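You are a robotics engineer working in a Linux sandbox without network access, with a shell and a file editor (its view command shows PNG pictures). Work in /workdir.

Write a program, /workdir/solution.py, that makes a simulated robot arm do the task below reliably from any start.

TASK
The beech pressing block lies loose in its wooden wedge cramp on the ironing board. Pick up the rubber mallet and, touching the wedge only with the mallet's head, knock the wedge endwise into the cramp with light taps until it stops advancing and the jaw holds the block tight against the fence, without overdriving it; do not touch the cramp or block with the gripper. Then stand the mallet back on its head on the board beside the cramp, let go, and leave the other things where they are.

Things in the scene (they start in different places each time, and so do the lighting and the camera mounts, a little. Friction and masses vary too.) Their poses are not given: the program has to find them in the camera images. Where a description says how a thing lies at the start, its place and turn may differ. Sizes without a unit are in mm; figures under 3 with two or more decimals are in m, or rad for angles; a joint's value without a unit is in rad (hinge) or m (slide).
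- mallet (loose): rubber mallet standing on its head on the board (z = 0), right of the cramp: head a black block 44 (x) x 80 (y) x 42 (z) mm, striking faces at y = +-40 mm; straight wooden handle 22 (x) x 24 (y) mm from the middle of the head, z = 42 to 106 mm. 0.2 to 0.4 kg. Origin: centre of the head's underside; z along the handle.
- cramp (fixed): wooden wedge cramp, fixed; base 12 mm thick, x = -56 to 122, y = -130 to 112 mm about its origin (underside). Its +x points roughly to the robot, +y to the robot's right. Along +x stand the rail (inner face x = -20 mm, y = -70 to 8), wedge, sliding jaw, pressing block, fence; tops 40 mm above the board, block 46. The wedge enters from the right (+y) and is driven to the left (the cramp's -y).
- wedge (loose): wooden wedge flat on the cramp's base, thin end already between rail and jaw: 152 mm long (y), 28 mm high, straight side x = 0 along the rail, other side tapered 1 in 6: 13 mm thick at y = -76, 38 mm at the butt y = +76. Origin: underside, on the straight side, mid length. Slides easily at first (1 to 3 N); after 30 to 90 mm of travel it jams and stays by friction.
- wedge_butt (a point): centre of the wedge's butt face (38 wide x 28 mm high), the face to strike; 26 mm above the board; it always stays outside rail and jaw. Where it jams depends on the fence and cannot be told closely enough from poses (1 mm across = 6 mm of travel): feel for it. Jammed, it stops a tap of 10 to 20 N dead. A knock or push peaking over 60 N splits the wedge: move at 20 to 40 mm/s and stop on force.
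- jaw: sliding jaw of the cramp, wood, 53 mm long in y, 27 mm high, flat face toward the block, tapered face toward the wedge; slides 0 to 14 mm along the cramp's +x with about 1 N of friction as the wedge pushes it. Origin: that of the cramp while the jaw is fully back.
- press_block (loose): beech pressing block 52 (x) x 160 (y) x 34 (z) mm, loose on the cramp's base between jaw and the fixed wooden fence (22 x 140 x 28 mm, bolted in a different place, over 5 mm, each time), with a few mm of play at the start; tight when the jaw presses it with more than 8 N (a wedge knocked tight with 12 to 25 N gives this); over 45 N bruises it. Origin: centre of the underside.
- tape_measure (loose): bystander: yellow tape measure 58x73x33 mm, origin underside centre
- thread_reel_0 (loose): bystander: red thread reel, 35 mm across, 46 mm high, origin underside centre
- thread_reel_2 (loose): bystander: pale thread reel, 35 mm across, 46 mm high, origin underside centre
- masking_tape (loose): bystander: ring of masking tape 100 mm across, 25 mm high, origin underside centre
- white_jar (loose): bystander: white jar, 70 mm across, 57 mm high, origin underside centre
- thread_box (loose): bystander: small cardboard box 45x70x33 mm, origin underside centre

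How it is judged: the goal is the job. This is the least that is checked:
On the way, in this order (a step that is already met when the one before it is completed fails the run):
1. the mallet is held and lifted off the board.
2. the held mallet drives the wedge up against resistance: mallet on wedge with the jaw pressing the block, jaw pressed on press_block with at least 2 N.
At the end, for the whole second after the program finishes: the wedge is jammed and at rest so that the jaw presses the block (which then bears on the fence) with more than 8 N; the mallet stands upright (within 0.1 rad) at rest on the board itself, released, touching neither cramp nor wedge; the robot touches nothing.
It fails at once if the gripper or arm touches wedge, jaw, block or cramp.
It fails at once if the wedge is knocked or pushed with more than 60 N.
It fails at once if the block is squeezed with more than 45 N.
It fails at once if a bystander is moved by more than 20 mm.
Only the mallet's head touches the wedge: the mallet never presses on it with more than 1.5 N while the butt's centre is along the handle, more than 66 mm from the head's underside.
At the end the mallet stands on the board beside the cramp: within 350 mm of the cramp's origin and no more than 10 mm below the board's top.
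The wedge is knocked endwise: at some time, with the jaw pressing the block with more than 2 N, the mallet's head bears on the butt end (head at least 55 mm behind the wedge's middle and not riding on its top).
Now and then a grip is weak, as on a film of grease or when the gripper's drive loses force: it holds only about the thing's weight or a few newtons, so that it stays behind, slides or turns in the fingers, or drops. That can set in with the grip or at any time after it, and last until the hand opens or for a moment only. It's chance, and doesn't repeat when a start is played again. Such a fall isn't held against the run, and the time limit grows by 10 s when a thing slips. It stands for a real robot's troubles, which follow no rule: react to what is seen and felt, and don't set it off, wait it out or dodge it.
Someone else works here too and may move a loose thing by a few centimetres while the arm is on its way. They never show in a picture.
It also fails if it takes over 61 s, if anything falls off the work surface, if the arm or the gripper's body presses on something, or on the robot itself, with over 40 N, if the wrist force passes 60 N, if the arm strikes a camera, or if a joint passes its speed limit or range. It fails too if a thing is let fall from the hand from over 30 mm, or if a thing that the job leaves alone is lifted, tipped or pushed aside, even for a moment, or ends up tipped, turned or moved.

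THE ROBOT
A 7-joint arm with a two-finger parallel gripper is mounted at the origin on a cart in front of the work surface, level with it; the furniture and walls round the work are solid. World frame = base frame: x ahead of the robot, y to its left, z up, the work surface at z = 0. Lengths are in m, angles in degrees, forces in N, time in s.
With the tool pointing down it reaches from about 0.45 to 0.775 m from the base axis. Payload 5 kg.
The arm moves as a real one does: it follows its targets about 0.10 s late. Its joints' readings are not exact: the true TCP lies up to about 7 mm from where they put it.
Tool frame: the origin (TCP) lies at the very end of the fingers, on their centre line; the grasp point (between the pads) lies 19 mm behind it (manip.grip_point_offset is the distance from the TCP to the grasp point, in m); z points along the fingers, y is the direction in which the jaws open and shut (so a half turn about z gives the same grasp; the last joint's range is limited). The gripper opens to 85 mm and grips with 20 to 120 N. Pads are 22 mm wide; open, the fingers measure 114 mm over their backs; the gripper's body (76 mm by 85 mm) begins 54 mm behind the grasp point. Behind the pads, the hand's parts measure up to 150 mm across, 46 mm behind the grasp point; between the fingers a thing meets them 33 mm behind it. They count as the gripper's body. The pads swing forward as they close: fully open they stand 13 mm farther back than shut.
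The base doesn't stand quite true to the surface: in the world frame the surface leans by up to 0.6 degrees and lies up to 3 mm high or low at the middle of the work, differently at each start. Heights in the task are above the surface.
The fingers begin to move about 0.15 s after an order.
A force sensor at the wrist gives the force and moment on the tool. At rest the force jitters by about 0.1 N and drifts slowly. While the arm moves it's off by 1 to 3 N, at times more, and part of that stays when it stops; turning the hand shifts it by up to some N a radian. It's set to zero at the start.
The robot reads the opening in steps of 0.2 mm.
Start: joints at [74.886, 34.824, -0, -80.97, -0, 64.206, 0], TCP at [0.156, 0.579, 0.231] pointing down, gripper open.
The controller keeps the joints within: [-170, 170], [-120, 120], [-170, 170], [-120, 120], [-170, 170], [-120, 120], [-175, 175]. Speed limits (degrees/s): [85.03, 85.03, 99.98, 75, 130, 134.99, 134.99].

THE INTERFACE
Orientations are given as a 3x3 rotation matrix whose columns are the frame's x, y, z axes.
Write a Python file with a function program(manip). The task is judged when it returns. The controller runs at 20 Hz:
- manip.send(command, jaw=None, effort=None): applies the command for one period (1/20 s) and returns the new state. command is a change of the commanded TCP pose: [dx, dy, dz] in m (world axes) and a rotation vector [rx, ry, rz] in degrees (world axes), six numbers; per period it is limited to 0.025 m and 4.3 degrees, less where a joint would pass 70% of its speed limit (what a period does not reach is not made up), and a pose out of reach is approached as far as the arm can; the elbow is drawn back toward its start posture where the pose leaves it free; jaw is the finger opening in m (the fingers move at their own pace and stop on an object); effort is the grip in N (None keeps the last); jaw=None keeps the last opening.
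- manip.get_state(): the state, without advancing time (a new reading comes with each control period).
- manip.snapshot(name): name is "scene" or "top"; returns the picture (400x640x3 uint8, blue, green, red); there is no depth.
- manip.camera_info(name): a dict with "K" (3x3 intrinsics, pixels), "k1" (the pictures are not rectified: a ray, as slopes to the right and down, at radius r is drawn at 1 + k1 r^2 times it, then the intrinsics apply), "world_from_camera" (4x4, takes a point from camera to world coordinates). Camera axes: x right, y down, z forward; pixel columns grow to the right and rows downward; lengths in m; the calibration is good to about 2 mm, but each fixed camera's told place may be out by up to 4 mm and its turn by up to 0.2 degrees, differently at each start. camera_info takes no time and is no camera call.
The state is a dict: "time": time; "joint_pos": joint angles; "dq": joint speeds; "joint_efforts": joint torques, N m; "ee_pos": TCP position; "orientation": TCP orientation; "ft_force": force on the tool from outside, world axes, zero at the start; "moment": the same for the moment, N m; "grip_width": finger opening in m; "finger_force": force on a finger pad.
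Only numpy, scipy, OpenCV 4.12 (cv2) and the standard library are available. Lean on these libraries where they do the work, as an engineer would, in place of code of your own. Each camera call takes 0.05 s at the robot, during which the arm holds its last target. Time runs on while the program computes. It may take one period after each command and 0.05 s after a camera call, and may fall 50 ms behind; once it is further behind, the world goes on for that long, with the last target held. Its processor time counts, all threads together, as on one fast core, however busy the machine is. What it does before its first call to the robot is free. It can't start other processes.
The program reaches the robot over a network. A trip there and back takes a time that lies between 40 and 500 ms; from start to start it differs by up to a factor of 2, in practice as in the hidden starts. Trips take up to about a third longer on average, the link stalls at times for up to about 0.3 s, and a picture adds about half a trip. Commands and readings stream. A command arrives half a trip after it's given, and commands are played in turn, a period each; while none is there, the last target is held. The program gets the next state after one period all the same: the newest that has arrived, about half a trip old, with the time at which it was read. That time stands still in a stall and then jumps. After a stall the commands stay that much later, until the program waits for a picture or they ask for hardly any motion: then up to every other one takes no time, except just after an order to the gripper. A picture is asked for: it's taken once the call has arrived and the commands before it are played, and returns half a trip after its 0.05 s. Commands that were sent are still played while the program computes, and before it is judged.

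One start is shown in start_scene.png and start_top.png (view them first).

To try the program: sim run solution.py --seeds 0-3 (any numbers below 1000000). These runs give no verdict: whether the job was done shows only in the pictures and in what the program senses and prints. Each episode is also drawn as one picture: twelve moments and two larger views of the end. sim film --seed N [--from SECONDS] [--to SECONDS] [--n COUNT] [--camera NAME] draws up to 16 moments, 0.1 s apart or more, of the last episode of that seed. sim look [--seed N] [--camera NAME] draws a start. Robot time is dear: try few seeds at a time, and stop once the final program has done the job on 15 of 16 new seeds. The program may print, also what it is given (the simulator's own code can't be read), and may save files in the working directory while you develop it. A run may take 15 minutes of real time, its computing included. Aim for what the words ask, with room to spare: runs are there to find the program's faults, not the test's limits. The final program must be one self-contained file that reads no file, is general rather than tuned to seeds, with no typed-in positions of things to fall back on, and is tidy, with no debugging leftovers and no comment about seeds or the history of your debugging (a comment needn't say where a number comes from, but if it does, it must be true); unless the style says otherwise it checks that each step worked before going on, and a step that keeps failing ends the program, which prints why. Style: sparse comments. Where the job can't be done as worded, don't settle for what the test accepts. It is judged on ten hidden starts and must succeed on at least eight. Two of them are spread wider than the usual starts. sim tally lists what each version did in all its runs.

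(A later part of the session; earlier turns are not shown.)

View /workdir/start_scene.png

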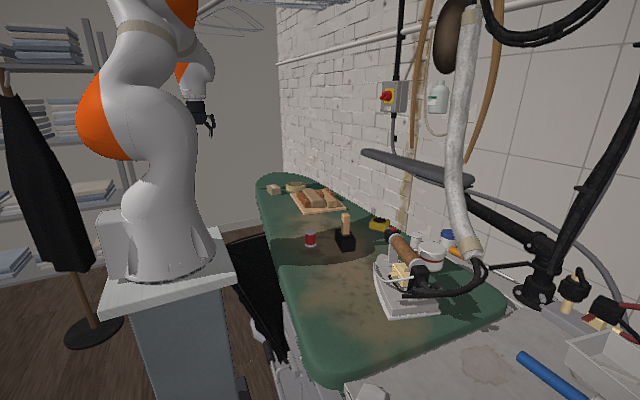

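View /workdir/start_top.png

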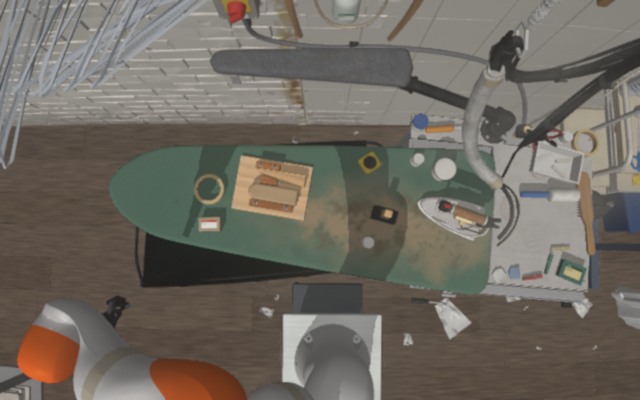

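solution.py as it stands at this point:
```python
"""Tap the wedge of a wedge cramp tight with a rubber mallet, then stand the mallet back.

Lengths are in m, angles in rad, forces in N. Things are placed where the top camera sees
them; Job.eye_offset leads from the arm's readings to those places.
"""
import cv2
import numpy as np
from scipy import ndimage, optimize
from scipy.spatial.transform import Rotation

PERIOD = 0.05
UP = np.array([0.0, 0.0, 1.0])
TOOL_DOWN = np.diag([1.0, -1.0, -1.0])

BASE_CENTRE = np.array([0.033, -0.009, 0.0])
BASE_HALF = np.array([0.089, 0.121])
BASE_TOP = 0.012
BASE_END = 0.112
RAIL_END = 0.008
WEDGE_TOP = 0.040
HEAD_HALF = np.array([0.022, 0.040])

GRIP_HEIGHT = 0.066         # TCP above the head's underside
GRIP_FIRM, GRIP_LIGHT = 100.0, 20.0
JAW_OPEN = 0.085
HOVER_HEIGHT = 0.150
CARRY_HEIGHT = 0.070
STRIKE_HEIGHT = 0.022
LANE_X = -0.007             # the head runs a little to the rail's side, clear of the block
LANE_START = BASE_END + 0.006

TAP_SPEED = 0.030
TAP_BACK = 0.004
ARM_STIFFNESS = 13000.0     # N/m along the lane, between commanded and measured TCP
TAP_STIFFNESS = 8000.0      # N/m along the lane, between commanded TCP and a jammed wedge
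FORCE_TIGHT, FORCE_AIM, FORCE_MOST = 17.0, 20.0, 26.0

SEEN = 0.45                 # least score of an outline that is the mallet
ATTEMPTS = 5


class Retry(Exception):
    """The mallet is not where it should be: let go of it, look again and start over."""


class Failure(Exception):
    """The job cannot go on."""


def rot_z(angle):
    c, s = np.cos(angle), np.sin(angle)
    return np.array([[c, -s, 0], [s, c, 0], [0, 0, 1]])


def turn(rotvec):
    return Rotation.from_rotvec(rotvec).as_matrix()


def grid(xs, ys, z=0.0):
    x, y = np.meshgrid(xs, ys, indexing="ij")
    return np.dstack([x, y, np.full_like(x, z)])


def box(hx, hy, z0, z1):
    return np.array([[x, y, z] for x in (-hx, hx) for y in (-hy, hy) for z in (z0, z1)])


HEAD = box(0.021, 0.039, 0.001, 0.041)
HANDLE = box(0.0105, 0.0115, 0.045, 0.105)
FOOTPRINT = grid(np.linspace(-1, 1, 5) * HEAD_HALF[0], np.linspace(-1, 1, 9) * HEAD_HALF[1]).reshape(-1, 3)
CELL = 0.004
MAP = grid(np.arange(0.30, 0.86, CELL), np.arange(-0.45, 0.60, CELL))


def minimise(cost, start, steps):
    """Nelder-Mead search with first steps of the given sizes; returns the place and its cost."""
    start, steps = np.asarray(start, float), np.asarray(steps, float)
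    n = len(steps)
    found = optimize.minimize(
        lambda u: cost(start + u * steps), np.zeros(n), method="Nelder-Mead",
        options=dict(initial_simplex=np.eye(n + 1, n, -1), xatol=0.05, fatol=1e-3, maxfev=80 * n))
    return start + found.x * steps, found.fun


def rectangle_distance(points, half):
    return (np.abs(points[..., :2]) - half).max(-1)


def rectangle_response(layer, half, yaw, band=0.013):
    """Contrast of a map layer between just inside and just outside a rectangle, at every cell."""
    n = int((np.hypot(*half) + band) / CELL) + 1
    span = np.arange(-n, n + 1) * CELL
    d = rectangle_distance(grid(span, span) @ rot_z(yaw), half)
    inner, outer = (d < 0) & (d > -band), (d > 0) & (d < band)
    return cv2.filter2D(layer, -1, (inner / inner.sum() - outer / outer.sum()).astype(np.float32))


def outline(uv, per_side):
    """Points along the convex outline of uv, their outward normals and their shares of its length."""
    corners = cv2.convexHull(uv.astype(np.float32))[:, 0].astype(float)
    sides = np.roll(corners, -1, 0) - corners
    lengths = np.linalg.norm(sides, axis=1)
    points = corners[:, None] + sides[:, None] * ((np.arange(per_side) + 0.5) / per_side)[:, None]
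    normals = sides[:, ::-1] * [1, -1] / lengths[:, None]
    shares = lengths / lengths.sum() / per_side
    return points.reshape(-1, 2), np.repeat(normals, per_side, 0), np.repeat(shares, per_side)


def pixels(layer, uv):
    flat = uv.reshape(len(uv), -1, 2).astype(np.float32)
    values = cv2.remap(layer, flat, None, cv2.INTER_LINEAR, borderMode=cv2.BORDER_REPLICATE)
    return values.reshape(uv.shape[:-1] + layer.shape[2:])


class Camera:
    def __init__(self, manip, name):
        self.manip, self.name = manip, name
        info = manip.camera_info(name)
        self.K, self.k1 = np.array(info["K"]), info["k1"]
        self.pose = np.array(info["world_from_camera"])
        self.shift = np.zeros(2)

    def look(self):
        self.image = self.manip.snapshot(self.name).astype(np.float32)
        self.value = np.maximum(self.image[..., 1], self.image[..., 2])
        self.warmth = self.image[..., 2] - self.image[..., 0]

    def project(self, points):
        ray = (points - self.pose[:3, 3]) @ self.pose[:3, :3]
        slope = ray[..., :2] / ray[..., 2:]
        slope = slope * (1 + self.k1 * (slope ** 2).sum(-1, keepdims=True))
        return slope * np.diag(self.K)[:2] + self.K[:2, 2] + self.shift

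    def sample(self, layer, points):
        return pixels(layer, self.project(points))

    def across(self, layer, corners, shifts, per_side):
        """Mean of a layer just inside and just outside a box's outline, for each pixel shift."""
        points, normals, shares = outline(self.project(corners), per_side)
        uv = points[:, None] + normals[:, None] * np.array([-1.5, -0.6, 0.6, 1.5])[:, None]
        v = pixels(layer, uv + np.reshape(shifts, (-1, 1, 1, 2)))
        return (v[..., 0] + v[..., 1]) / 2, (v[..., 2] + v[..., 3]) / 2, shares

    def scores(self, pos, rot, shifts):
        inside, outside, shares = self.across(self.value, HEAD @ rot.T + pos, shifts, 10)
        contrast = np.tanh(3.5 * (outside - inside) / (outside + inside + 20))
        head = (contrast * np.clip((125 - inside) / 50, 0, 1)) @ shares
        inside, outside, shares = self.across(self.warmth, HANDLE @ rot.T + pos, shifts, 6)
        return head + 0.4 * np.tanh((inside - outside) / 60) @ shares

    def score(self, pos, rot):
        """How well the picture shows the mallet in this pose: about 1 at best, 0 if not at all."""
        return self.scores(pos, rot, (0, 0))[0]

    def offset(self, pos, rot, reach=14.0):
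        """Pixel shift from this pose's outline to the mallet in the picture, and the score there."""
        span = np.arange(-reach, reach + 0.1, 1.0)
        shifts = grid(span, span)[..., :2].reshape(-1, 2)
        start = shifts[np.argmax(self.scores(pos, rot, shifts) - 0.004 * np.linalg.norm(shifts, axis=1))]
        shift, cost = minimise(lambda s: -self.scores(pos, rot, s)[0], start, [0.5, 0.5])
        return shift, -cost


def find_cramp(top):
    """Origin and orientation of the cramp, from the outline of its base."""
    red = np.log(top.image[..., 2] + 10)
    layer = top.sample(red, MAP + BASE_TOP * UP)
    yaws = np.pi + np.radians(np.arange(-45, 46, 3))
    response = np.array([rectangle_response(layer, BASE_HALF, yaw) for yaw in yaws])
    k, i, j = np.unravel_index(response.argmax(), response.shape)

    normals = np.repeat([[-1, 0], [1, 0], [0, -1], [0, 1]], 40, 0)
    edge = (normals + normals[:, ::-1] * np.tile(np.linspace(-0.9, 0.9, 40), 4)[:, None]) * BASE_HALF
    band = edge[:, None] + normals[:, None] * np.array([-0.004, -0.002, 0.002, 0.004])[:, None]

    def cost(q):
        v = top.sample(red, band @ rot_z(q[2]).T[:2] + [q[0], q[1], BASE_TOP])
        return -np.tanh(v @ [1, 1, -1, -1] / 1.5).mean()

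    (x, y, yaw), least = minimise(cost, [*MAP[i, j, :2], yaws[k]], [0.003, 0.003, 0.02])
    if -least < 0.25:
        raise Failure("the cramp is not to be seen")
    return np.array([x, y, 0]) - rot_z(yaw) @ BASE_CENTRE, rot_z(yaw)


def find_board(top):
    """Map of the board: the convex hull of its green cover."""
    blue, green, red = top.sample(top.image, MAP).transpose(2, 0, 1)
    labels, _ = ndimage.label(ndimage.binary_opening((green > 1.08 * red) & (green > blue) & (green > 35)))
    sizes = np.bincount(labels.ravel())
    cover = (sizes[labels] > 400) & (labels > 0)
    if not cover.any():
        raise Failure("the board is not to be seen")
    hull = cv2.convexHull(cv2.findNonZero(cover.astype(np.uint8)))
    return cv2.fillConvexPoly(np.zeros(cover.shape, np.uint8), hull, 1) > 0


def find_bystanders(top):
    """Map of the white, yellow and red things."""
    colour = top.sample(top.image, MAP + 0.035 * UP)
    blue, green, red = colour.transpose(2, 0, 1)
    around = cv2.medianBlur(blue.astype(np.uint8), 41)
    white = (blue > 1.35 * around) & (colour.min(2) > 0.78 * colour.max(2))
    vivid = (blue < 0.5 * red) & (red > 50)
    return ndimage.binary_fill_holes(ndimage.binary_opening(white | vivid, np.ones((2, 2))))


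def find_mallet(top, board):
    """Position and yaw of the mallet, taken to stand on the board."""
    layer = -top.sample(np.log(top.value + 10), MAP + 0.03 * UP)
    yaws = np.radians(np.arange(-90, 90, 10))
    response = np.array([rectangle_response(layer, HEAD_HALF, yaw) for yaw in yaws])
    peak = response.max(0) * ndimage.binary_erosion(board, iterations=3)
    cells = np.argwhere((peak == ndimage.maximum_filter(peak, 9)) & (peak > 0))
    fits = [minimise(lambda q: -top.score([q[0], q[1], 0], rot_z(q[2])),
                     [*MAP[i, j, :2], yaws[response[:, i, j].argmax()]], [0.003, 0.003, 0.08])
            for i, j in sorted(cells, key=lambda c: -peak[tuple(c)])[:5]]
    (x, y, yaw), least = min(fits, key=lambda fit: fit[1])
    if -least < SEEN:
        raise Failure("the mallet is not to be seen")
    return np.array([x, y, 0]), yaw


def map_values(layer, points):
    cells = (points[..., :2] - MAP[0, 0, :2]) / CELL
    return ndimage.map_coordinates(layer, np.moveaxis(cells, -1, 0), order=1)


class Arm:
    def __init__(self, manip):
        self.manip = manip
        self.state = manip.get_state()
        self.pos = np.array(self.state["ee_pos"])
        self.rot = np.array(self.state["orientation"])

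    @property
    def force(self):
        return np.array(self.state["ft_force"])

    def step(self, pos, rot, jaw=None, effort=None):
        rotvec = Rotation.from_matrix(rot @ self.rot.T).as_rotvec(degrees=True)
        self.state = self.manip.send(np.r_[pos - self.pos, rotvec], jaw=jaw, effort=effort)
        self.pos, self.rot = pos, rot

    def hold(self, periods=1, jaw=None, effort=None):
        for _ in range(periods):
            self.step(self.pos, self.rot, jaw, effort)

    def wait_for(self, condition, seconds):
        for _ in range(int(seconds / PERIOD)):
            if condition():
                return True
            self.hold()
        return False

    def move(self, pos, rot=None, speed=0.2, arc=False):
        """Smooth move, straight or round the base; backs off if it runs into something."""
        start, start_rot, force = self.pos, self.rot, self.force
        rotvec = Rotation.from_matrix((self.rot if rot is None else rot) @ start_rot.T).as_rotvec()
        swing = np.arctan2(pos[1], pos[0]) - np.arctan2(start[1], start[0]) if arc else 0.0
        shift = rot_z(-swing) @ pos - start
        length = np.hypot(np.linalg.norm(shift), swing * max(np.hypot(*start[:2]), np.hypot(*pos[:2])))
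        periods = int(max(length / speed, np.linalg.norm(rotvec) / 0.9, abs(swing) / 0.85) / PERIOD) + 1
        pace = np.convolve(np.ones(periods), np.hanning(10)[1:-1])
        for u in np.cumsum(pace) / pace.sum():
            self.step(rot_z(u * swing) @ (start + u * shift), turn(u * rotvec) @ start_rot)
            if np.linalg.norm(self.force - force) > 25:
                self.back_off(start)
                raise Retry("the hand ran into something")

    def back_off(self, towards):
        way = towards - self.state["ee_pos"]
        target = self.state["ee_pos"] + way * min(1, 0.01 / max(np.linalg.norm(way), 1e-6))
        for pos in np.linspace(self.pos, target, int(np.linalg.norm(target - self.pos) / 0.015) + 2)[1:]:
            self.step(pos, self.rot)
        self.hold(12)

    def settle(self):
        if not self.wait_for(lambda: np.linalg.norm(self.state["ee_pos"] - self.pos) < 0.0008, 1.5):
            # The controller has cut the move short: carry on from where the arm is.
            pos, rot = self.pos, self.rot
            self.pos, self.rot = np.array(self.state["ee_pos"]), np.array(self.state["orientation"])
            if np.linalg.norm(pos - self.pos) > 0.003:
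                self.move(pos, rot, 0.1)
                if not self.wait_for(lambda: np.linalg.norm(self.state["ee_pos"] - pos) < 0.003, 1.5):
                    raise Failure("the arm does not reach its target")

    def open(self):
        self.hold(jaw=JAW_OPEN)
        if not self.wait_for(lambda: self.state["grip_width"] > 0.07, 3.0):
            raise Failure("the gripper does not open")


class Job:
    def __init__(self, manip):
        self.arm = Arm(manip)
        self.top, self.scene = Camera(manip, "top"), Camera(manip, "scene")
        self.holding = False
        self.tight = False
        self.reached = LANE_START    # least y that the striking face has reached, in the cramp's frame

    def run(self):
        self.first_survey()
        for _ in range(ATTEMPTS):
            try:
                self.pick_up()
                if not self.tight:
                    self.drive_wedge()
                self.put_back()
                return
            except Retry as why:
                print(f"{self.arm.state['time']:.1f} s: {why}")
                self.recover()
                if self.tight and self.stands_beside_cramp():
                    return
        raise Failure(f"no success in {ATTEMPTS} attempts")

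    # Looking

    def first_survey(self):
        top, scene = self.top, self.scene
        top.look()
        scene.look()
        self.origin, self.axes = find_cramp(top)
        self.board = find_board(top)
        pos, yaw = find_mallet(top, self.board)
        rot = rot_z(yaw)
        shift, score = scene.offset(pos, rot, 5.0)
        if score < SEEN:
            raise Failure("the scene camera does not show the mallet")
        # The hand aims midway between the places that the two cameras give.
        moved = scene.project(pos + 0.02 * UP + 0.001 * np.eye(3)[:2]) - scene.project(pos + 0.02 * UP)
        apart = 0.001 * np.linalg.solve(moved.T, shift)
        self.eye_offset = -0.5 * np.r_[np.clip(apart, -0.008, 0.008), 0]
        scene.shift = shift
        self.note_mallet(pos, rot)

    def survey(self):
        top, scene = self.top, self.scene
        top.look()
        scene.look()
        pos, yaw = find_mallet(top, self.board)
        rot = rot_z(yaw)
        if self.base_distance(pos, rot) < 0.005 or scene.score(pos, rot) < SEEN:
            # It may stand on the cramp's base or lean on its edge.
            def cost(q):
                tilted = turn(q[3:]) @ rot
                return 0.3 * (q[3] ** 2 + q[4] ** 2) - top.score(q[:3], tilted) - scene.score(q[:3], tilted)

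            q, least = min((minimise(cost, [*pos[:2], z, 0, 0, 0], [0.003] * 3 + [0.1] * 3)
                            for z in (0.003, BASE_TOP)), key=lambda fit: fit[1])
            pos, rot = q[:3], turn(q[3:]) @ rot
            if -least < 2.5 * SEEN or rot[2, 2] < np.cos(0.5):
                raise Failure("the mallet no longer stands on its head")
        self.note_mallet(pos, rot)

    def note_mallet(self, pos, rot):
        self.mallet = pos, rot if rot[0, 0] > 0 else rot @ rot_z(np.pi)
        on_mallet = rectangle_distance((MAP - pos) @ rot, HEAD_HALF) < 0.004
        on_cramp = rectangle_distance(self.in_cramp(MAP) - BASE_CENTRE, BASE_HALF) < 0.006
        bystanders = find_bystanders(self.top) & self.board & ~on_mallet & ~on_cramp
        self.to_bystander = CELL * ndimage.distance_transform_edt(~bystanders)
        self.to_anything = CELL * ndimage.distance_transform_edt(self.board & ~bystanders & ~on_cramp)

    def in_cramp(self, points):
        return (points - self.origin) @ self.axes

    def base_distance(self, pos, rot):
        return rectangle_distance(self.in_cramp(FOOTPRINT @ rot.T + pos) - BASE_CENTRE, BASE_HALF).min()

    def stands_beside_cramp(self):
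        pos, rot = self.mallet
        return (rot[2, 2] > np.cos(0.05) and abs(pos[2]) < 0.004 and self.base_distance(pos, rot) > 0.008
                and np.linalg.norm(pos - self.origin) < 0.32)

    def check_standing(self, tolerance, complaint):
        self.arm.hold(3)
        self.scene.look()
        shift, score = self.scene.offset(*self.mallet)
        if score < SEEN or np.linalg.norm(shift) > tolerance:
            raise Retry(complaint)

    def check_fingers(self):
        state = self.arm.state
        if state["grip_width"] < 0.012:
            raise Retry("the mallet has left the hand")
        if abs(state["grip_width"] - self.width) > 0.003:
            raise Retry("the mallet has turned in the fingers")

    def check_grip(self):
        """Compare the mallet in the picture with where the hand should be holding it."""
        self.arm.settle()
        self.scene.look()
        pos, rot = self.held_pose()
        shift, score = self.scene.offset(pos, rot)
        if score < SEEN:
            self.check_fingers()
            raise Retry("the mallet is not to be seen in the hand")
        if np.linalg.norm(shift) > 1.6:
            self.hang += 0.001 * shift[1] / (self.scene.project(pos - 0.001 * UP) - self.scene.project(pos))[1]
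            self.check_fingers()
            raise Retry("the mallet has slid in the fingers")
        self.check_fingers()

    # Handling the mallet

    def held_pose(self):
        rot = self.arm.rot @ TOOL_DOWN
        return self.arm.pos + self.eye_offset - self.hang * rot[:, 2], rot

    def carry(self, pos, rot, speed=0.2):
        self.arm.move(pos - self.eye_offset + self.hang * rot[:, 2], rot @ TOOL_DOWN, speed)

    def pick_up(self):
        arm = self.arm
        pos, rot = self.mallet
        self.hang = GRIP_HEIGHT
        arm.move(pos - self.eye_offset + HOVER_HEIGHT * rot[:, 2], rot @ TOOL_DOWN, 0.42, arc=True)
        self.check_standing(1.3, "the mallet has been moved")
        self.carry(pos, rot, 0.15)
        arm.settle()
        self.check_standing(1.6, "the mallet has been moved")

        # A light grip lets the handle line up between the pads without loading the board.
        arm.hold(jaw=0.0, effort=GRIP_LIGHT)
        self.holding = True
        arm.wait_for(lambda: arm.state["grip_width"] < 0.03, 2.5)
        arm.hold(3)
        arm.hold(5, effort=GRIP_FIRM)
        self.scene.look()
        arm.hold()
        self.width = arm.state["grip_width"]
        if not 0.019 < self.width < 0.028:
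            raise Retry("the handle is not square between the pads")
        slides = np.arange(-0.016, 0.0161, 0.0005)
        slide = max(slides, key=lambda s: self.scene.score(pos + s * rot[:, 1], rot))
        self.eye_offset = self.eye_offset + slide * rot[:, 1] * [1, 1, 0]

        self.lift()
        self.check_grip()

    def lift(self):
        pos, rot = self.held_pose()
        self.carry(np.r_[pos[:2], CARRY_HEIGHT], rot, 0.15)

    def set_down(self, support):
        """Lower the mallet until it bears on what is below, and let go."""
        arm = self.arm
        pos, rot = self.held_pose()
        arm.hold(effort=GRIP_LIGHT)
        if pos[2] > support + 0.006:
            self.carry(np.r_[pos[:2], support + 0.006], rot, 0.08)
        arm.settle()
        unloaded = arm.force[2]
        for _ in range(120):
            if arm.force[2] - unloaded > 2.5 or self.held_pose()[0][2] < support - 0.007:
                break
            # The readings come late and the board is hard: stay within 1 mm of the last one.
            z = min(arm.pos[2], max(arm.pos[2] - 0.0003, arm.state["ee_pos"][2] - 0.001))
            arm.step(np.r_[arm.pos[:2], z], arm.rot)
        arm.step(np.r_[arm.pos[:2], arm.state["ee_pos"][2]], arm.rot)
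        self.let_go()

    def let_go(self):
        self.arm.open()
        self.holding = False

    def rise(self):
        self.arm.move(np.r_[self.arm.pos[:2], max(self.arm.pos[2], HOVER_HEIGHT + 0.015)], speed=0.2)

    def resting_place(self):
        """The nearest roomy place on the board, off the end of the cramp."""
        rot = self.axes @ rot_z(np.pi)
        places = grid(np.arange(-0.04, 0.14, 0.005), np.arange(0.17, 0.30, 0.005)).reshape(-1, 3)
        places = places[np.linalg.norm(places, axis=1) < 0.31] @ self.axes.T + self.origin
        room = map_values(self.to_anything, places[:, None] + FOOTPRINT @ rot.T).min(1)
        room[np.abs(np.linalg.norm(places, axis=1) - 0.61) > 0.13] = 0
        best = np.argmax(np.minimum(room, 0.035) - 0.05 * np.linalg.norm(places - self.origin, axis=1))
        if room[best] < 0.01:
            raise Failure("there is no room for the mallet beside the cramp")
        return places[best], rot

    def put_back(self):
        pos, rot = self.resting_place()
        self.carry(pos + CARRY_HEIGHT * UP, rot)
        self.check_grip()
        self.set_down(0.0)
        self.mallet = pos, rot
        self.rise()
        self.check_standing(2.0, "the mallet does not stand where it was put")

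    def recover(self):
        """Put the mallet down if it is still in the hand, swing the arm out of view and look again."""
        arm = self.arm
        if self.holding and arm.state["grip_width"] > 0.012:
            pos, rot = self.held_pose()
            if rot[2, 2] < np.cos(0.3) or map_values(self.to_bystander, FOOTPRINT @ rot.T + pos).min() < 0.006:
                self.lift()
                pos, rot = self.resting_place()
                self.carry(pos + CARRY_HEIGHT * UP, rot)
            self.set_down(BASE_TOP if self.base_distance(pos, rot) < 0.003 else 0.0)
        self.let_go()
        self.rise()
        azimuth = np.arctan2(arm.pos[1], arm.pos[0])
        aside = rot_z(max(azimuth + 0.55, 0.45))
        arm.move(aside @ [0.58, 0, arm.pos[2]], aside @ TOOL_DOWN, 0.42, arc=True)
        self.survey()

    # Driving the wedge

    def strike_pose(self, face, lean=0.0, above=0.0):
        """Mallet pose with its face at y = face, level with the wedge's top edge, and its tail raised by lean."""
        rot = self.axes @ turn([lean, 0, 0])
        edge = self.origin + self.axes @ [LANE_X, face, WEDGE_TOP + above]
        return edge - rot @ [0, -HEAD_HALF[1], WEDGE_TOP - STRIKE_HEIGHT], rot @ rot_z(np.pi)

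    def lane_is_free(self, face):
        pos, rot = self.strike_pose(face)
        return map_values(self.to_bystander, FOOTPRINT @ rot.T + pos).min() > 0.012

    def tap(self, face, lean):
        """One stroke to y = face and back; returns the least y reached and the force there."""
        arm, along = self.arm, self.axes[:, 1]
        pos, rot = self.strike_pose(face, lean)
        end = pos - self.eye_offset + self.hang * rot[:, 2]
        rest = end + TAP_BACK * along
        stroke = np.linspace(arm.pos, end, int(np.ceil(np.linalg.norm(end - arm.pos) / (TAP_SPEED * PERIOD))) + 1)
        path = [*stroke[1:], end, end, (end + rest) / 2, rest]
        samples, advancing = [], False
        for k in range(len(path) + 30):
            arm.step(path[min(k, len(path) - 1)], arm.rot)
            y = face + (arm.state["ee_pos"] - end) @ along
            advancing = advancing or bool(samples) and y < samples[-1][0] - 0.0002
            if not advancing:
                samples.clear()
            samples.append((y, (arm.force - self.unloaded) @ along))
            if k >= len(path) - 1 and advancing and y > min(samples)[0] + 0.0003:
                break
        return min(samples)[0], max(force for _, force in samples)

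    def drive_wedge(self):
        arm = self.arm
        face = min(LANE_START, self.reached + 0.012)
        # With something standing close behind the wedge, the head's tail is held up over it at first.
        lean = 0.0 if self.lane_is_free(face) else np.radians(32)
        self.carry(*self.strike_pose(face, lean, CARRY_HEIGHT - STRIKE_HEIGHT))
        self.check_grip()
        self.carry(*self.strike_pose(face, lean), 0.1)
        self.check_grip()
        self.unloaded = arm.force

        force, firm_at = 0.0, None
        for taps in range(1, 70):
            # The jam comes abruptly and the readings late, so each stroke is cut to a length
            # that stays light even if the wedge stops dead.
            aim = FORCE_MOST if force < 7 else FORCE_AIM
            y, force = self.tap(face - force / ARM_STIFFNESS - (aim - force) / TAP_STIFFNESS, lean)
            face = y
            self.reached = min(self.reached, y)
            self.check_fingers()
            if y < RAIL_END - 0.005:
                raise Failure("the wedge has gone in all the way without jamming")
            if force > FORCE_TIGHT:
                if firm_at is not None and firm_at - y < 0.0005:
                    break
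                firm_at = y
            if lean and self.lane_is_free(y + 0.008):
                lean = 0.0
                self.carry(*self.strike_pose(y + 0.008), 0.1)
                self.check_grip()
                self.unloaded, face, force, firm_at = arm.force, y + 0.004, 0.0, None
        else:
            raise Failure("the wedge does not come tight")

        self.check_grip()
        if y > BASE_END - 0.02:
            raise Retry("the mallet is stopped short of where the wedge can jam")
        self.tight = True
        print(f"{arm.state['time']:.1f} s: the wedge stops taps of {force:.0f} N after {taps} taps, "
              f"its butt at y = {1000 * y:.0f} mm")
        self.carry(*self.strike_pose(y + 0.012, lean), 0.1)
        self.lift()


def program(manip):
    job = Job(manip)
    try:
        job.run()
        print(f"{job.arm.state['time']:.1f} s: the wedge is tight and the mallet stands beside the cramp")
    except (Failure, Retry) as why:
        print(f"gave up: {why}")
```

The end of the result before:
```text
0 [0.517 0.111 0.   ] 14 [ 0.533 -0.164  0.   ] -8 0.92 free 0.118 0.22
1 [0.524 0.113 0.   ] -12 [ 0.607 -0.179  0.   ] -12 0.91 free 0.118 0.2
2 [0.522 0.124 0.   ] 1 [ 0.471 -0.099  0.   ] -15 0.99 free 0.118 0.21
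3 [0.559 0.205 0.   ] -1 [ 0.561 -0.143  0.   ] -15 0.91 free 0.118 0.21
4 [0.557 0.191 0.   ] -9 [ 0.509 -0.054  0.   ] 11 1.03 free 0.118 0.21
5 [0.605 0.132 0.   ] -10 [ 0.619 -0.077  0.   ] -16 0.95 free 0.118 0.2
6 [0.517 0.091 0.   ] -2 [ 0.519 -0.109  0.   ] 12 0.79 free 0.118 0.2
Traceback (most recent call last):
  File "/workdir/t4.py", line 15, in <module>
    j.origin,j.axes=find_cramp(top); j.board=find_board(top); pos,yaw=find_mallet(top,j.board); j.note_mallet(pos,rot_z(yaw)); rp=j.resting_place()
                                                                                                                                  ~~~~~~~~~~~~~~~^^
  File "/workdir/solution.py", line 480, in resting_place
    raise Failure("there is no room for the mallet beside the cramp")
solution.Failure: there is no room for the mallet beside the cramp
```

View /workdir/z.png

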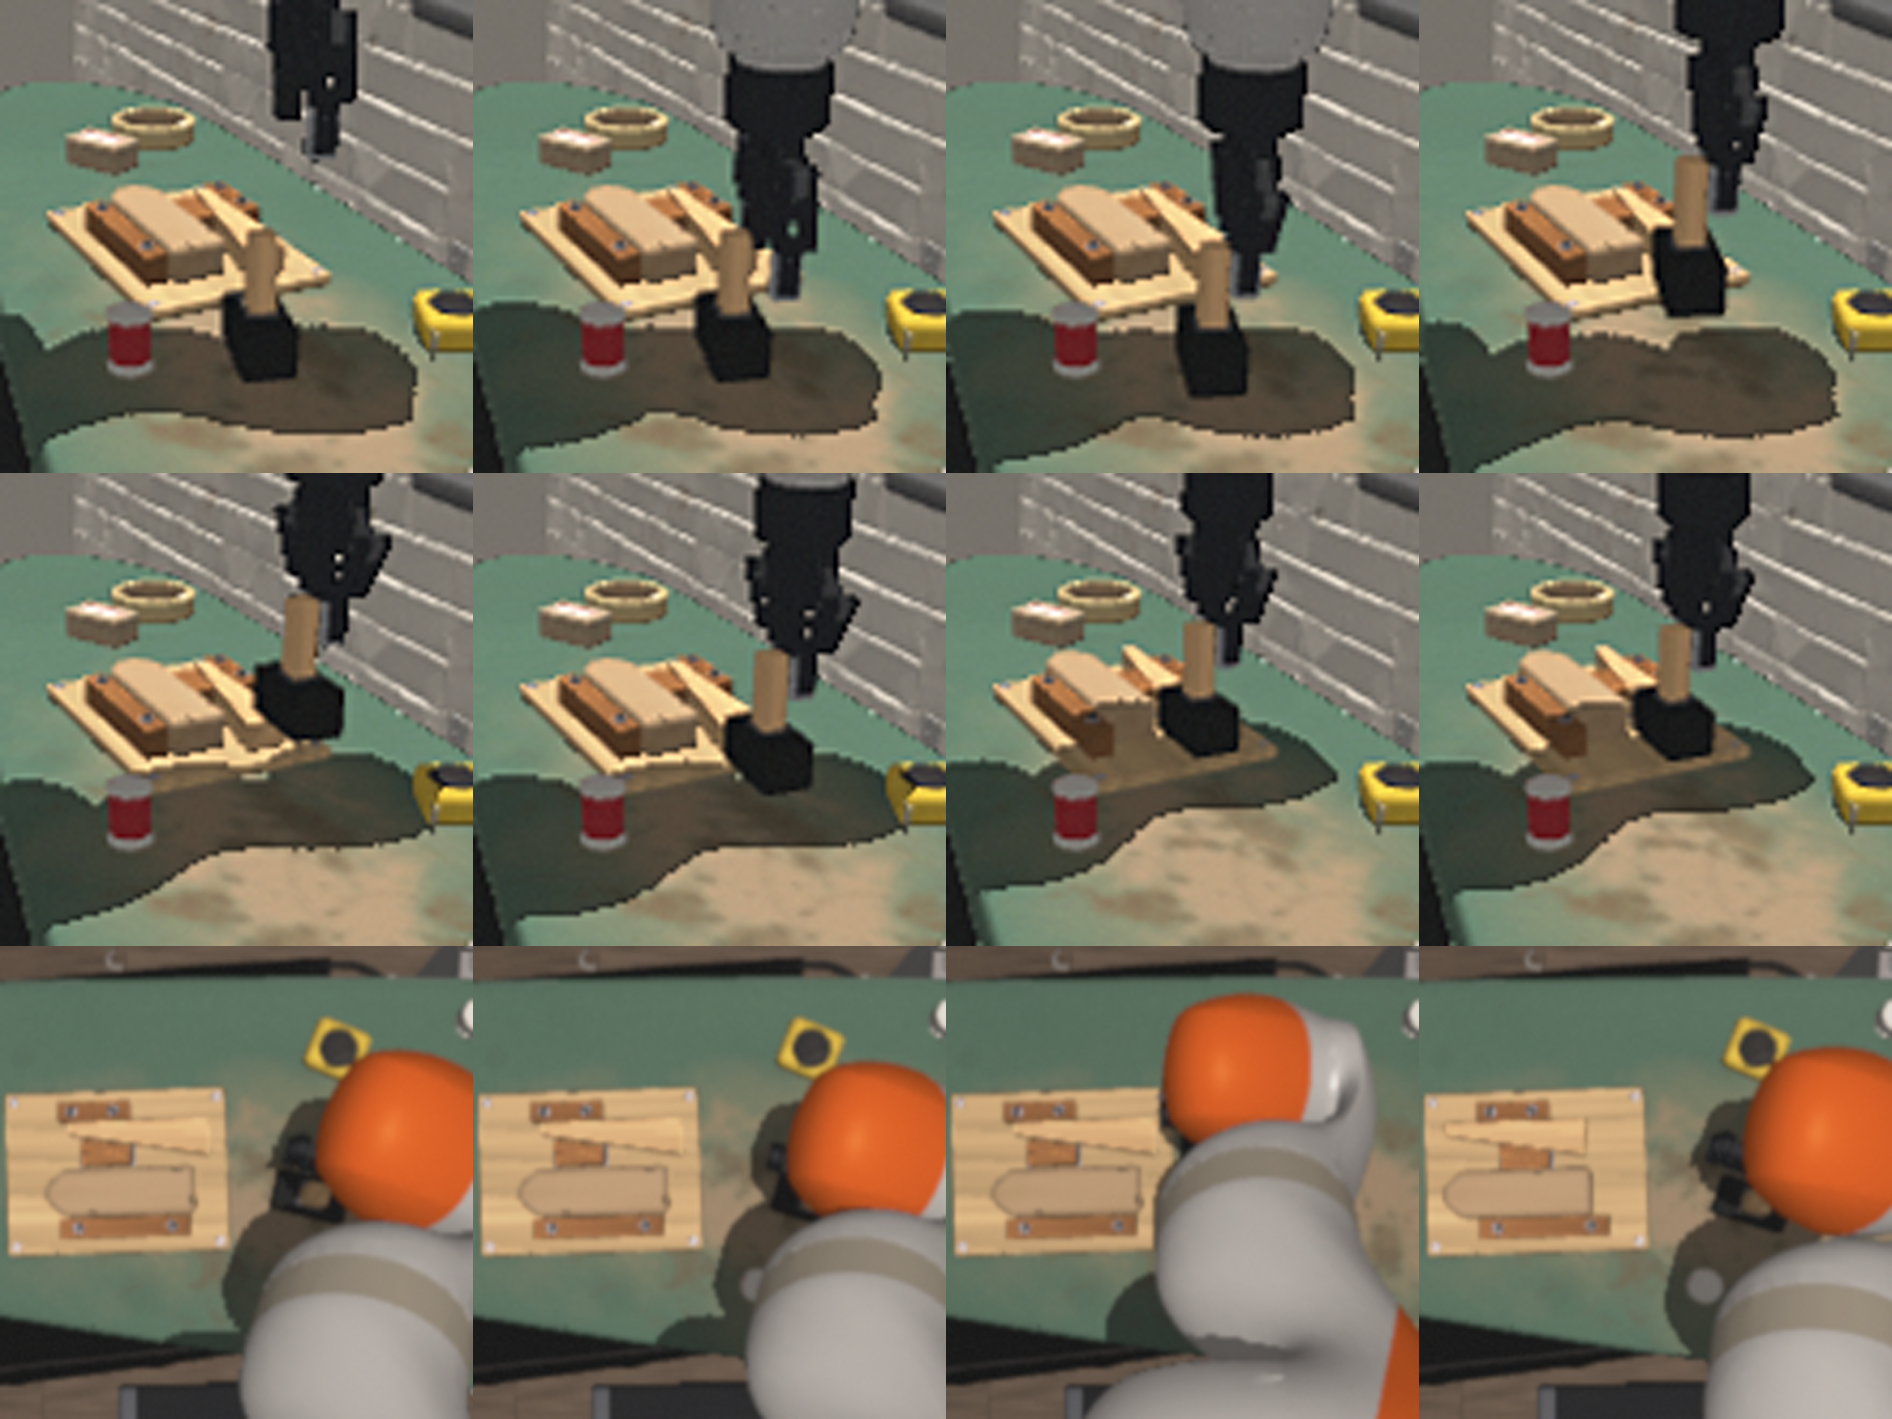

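```bash
cd /workdir; python3 - <<'E'
s=open('solution.py').read()
s=s.replace("grid(np.arange(-0.04, 0.14, 0.005), np.arange(0.17, 0.30, 0.005))","grid(np.arange(-0.15, 0.18, 0.005), np.arange(0.16, 0.31, 0.005))")
s=s.replace("room[np.abs(np.linalg.norm(places, axis=1) - 0.61) > 0.13] = 0","room[np.abs(np.linalg.norm(places, axis=1) - 0.60) > 0.14] = 0")
open('solution.py','w').write(s)
E
python3 t4.py
```

View /workdir/z.png

```text
0 [0.517 0.111 0.   ] 14 [ 0.533 -0.164  0.   ] -8 0.92 free 0.118 0.22
1 [0.524 0.113 0.   ] -12 [ 0.607 -0.179  0.   ] -12 0.91 free 0.118 0.22
2 [0.522 0.124 0.   ] 1 [ 0.471 -0.099  0.   ] -15 0.99 free 0.118 0.2
3 [0.559 0.205 0.   ] -1 [ 0.561 -0.143  0.   ] -15 0.91 free 0.118 0.21
4 [0.557 0.191 0.   ] -9 [ 0.509 -0.054  0.   ] 11 1.03 free 0.118 0.2
5 [0.605 0.132 0.   ] -10 [ 0.619 -0.077  0.   ] -16 0.95 free 0.118 0.19
6 [0.517 0.091 0.   ] -2 [ 0.519 -0.109  0.   ] 12 0.79 free 0.118 0.19
7 [0.542 0.113 0.   ] -9 [ 0.584 -0.164  0.   ] 22 1.0 free 0.1 0.21
8 [0.57  0.126 0.   ] 7 [ 0.504 -0.122  0.   ] 10 0.98 free 0.118 0.21
9 [0.613 0.124 0.   ] 10 [ 0.481 -0.082  0.   ] 21 1.01 free 0.112 0.22
10 [0.551 0.158 0.   ] -11 [ 0.535 -0.053  0.   ] 37 0.91 free 0.118 0.21
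11 [0.542 0.199 0.   ] -4 [ 0.494 -0.048  0.   ] -2 1.02 free 0.118 0.2
12 [0.571 0.138 0.   ] -18 [ 0.561 -0.181  0.   ] -13 0.91 free 0.118 0.2
13 [0.593 0.109 0.   ] -11 [ 0.518 -0.176  0.   ] -1 0.87 free 0.118 0.2
200 [0.579 0.131 0.   ] -15 [ 0.523 -0.071  0.   ] 25 1.02 free 0.118 0.2
201 [0.524 0.148 0.   ] 7 [ 0.415 -0.073  0.   ] -11 0.95 free 0.118 0.22
202 [0.507 0.104 0.   ] 0 [ 0.487 -0.096  0.   ] 13 0.99 free 0.118 0.2
203 [0.518 0.123 0.   ] -14 [ 0.474 -0.174  0.   ] 5 0.95 free 0.118 0.2
204 [0.539 0.163 0.   ] -7 [ 0.568 -0.176  0.   ] -28 0.92 free 0.078 0.23
205 [0.619 0.071 0.   ] -8 [ 0.518 -0.177  0.   ] 21 0.95 free 0.084 0.23
206 [0.565 0.161 0.   ] 1 [ 0.538 -0.073  0.   ] -17 0.67 free 0.118 0.21
207 [0.502 0.135 0.   ] 7 [ 0.488 -0.158  0.   ] 2 0.89 free 0.118 0.21
208 [0.538 0.145 0.   ] 6 [ 0.616 -0.091  0.   ] 20 0.96 free 0.118 0.22
209 [0.546 0.114 0.   ] -18 [ 0.569 -0.216  0.   ] 7 0.71 free 0.094 0.2
210 [0.571 0.108 0.   ] -4 [ 0.603 -0.079  0.   ] -16 0.94 free 0.118 0.2
211 [0.528 0.106 0.   ] -2 [ 0.547 -0.111  0.   ] 37 0.97 free 0.118 0.2
212 [0.584 0.092 0.   ] 11 [ 0.549 -0.103  0.   ] 35 0.69 free 0.118 0.21
213 [0.612 0.126 0.   ] -2 [ 0.541 -0.187  0.   ] 29 0.88 free 0.118 0.2
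214 [0.485 0.089 0.   ] 14 [ 0.515 -0.102  0.   ] 5 0.82 free 0.118 0.23
215 [0.548 0.147 0.   ] 14 [ 0.636 -0.164  0.   ] 9 0.88 free 0.118 0.21
216 [0.636 0.168 0.   ] 3 [ 0.512 -0.138  0.   ] 34 1.02 free 0.118 0.2
217 [0.537 0.098 0.   ] 1 [ 0.559 -0.115  0.   ] -35 0.91 free 0.118 0.2
218 [0.57  0.185 0.   ] 14 [ 0.45 -0.07  0.  ] -26 0.99 free 0.118 0.22
219 [0.524 0.069 0.   ] 6 [ 0.508 -0.138  0.   ] -10 0.77 free 0.118 0.2
220 [0.579 0.144 0.   ] 16 [ 0.605 -0.158  0.   ] 14 0.67 free 0.118 0.2
221 [0.504 0.092 0.   ] -2 [ 0.489 -0.1    0.   ] 19 0.86 free 0.118 0.2
222 [0.584 0.131 0.   ] 6 [ 0.489 -0.157  0.   ] 12 0.85 free 0.118 0.21
223 [0.542 0.138 0.   ] -5 [ 0.524 -0.087  0.   ] -17 0.84 free 0.118 0.21
224 [0.498 0.046 0.   ] -13 [ 0.522 -0.167  0.   ] -1 0.76 free 0.118 0.21
225 [0.518 0.133 0.   ] -5 [ 0.525 -0.139  0.   ] 14 0.97 free 0.118 0.22
226 [0.518 0.068 0.   ] 6 [ 0.579 -0.18   0.   ] -20 0.78 free 0.048 0.21
227 [0.526 0.109 0.   ] -2 [ 0.497 -0.105  0.   ] 28 0.81 free 0.118 0.2
228 [0.579 0.108 0.   ] -11 [ 0.5   -0.078  0.   ] 24 0.83 free 0.118 0.21
229 [0.582 0.191 0.   ] 1 [ 0.6   -0.126  0.   ] 2 0.84 free 0.118 0.19
230 [0.533 0.075 0.   ] -19 [ 0.489 -0.14   0.   ] -30 0.92 free 0.118 0.19
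231 [0.499 0.167 0.   ] -3 [ 0.544 -0.087  0.   ] 22 0.75 free 0.118 0.21
232 [0.494 0.09  0.   ] -13 [ 0.545 -0.161  0.   ] 6 0.96 free 0.118 0.21
233 [0.556 0.082 0.   ] -4 [ 0.543 -0.149  0.   ] -34 0.91 free 0.118 0.2
234 [0.513 0.179 0.   ] 1 [ 0.459 -0.066  0.   ] 13 0.95 free 0.118 0.22
235 [0.562 0.166 0.   ] -14 [ 0.504 -0.047  0.   ] -15 0.91 free 0.118 0.22
236 [0.524 0.09  0.   ] 10 [ 0.492 -0.145  0.   ] -34 0.93 free 0.116 0.2
237 [0.528 0.076 0.   ] 3 [ 0.47  -0.169  0.   ] -29 0.96 free 0.082 0.21
238 [0.522 0.156 0.   ] -3 [ 0.516 -0.057  0.   ] -15 0.95 free 0.118 0.21
239 [0.512 0.063 0.   ] -9 [ 0.497 -0.16   0.   ] -28 0.95 free 0.118 0.21
240 [0.543 0.098 0.   ] -2 [ 0.6   -0.112  0.   ] 17 0.93 free 0.118 0.2
241 [0.522 0.116 0.   ] -8 [ 0.529 -0.102  0.   ] 7 0.89 free 0.118 0.2
242 [0.594 0.176 0.   ] -9 [ 0.596 -0.153  0.   ] 16 0.95 free 0.07 0.21
243 [0.549 0.196 0.   ] 22 [ 0.518 -0.108  0.   ] -7 0.86 free 0.118 0.21
244 [0.548 0.056 0.   ] 1 [ 0.515 -0.181  0.   ] -15 0.88 free 0.092 0.23
245 [0.597 0.138 0.   ] -9 [ 0.619 -0.148  0.   ] -19 0.77 free 0.118 0.22
246 [0.543 0.194 0.   ] -7 [ 0.438 -0.155  0.   ] 9 1.06 free 0.118 0.21
247 [0.577 0.153 0.   ] -2 [ 0.557 -0.108  0.   ] 14 0.91 free 0.118 0.22
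```

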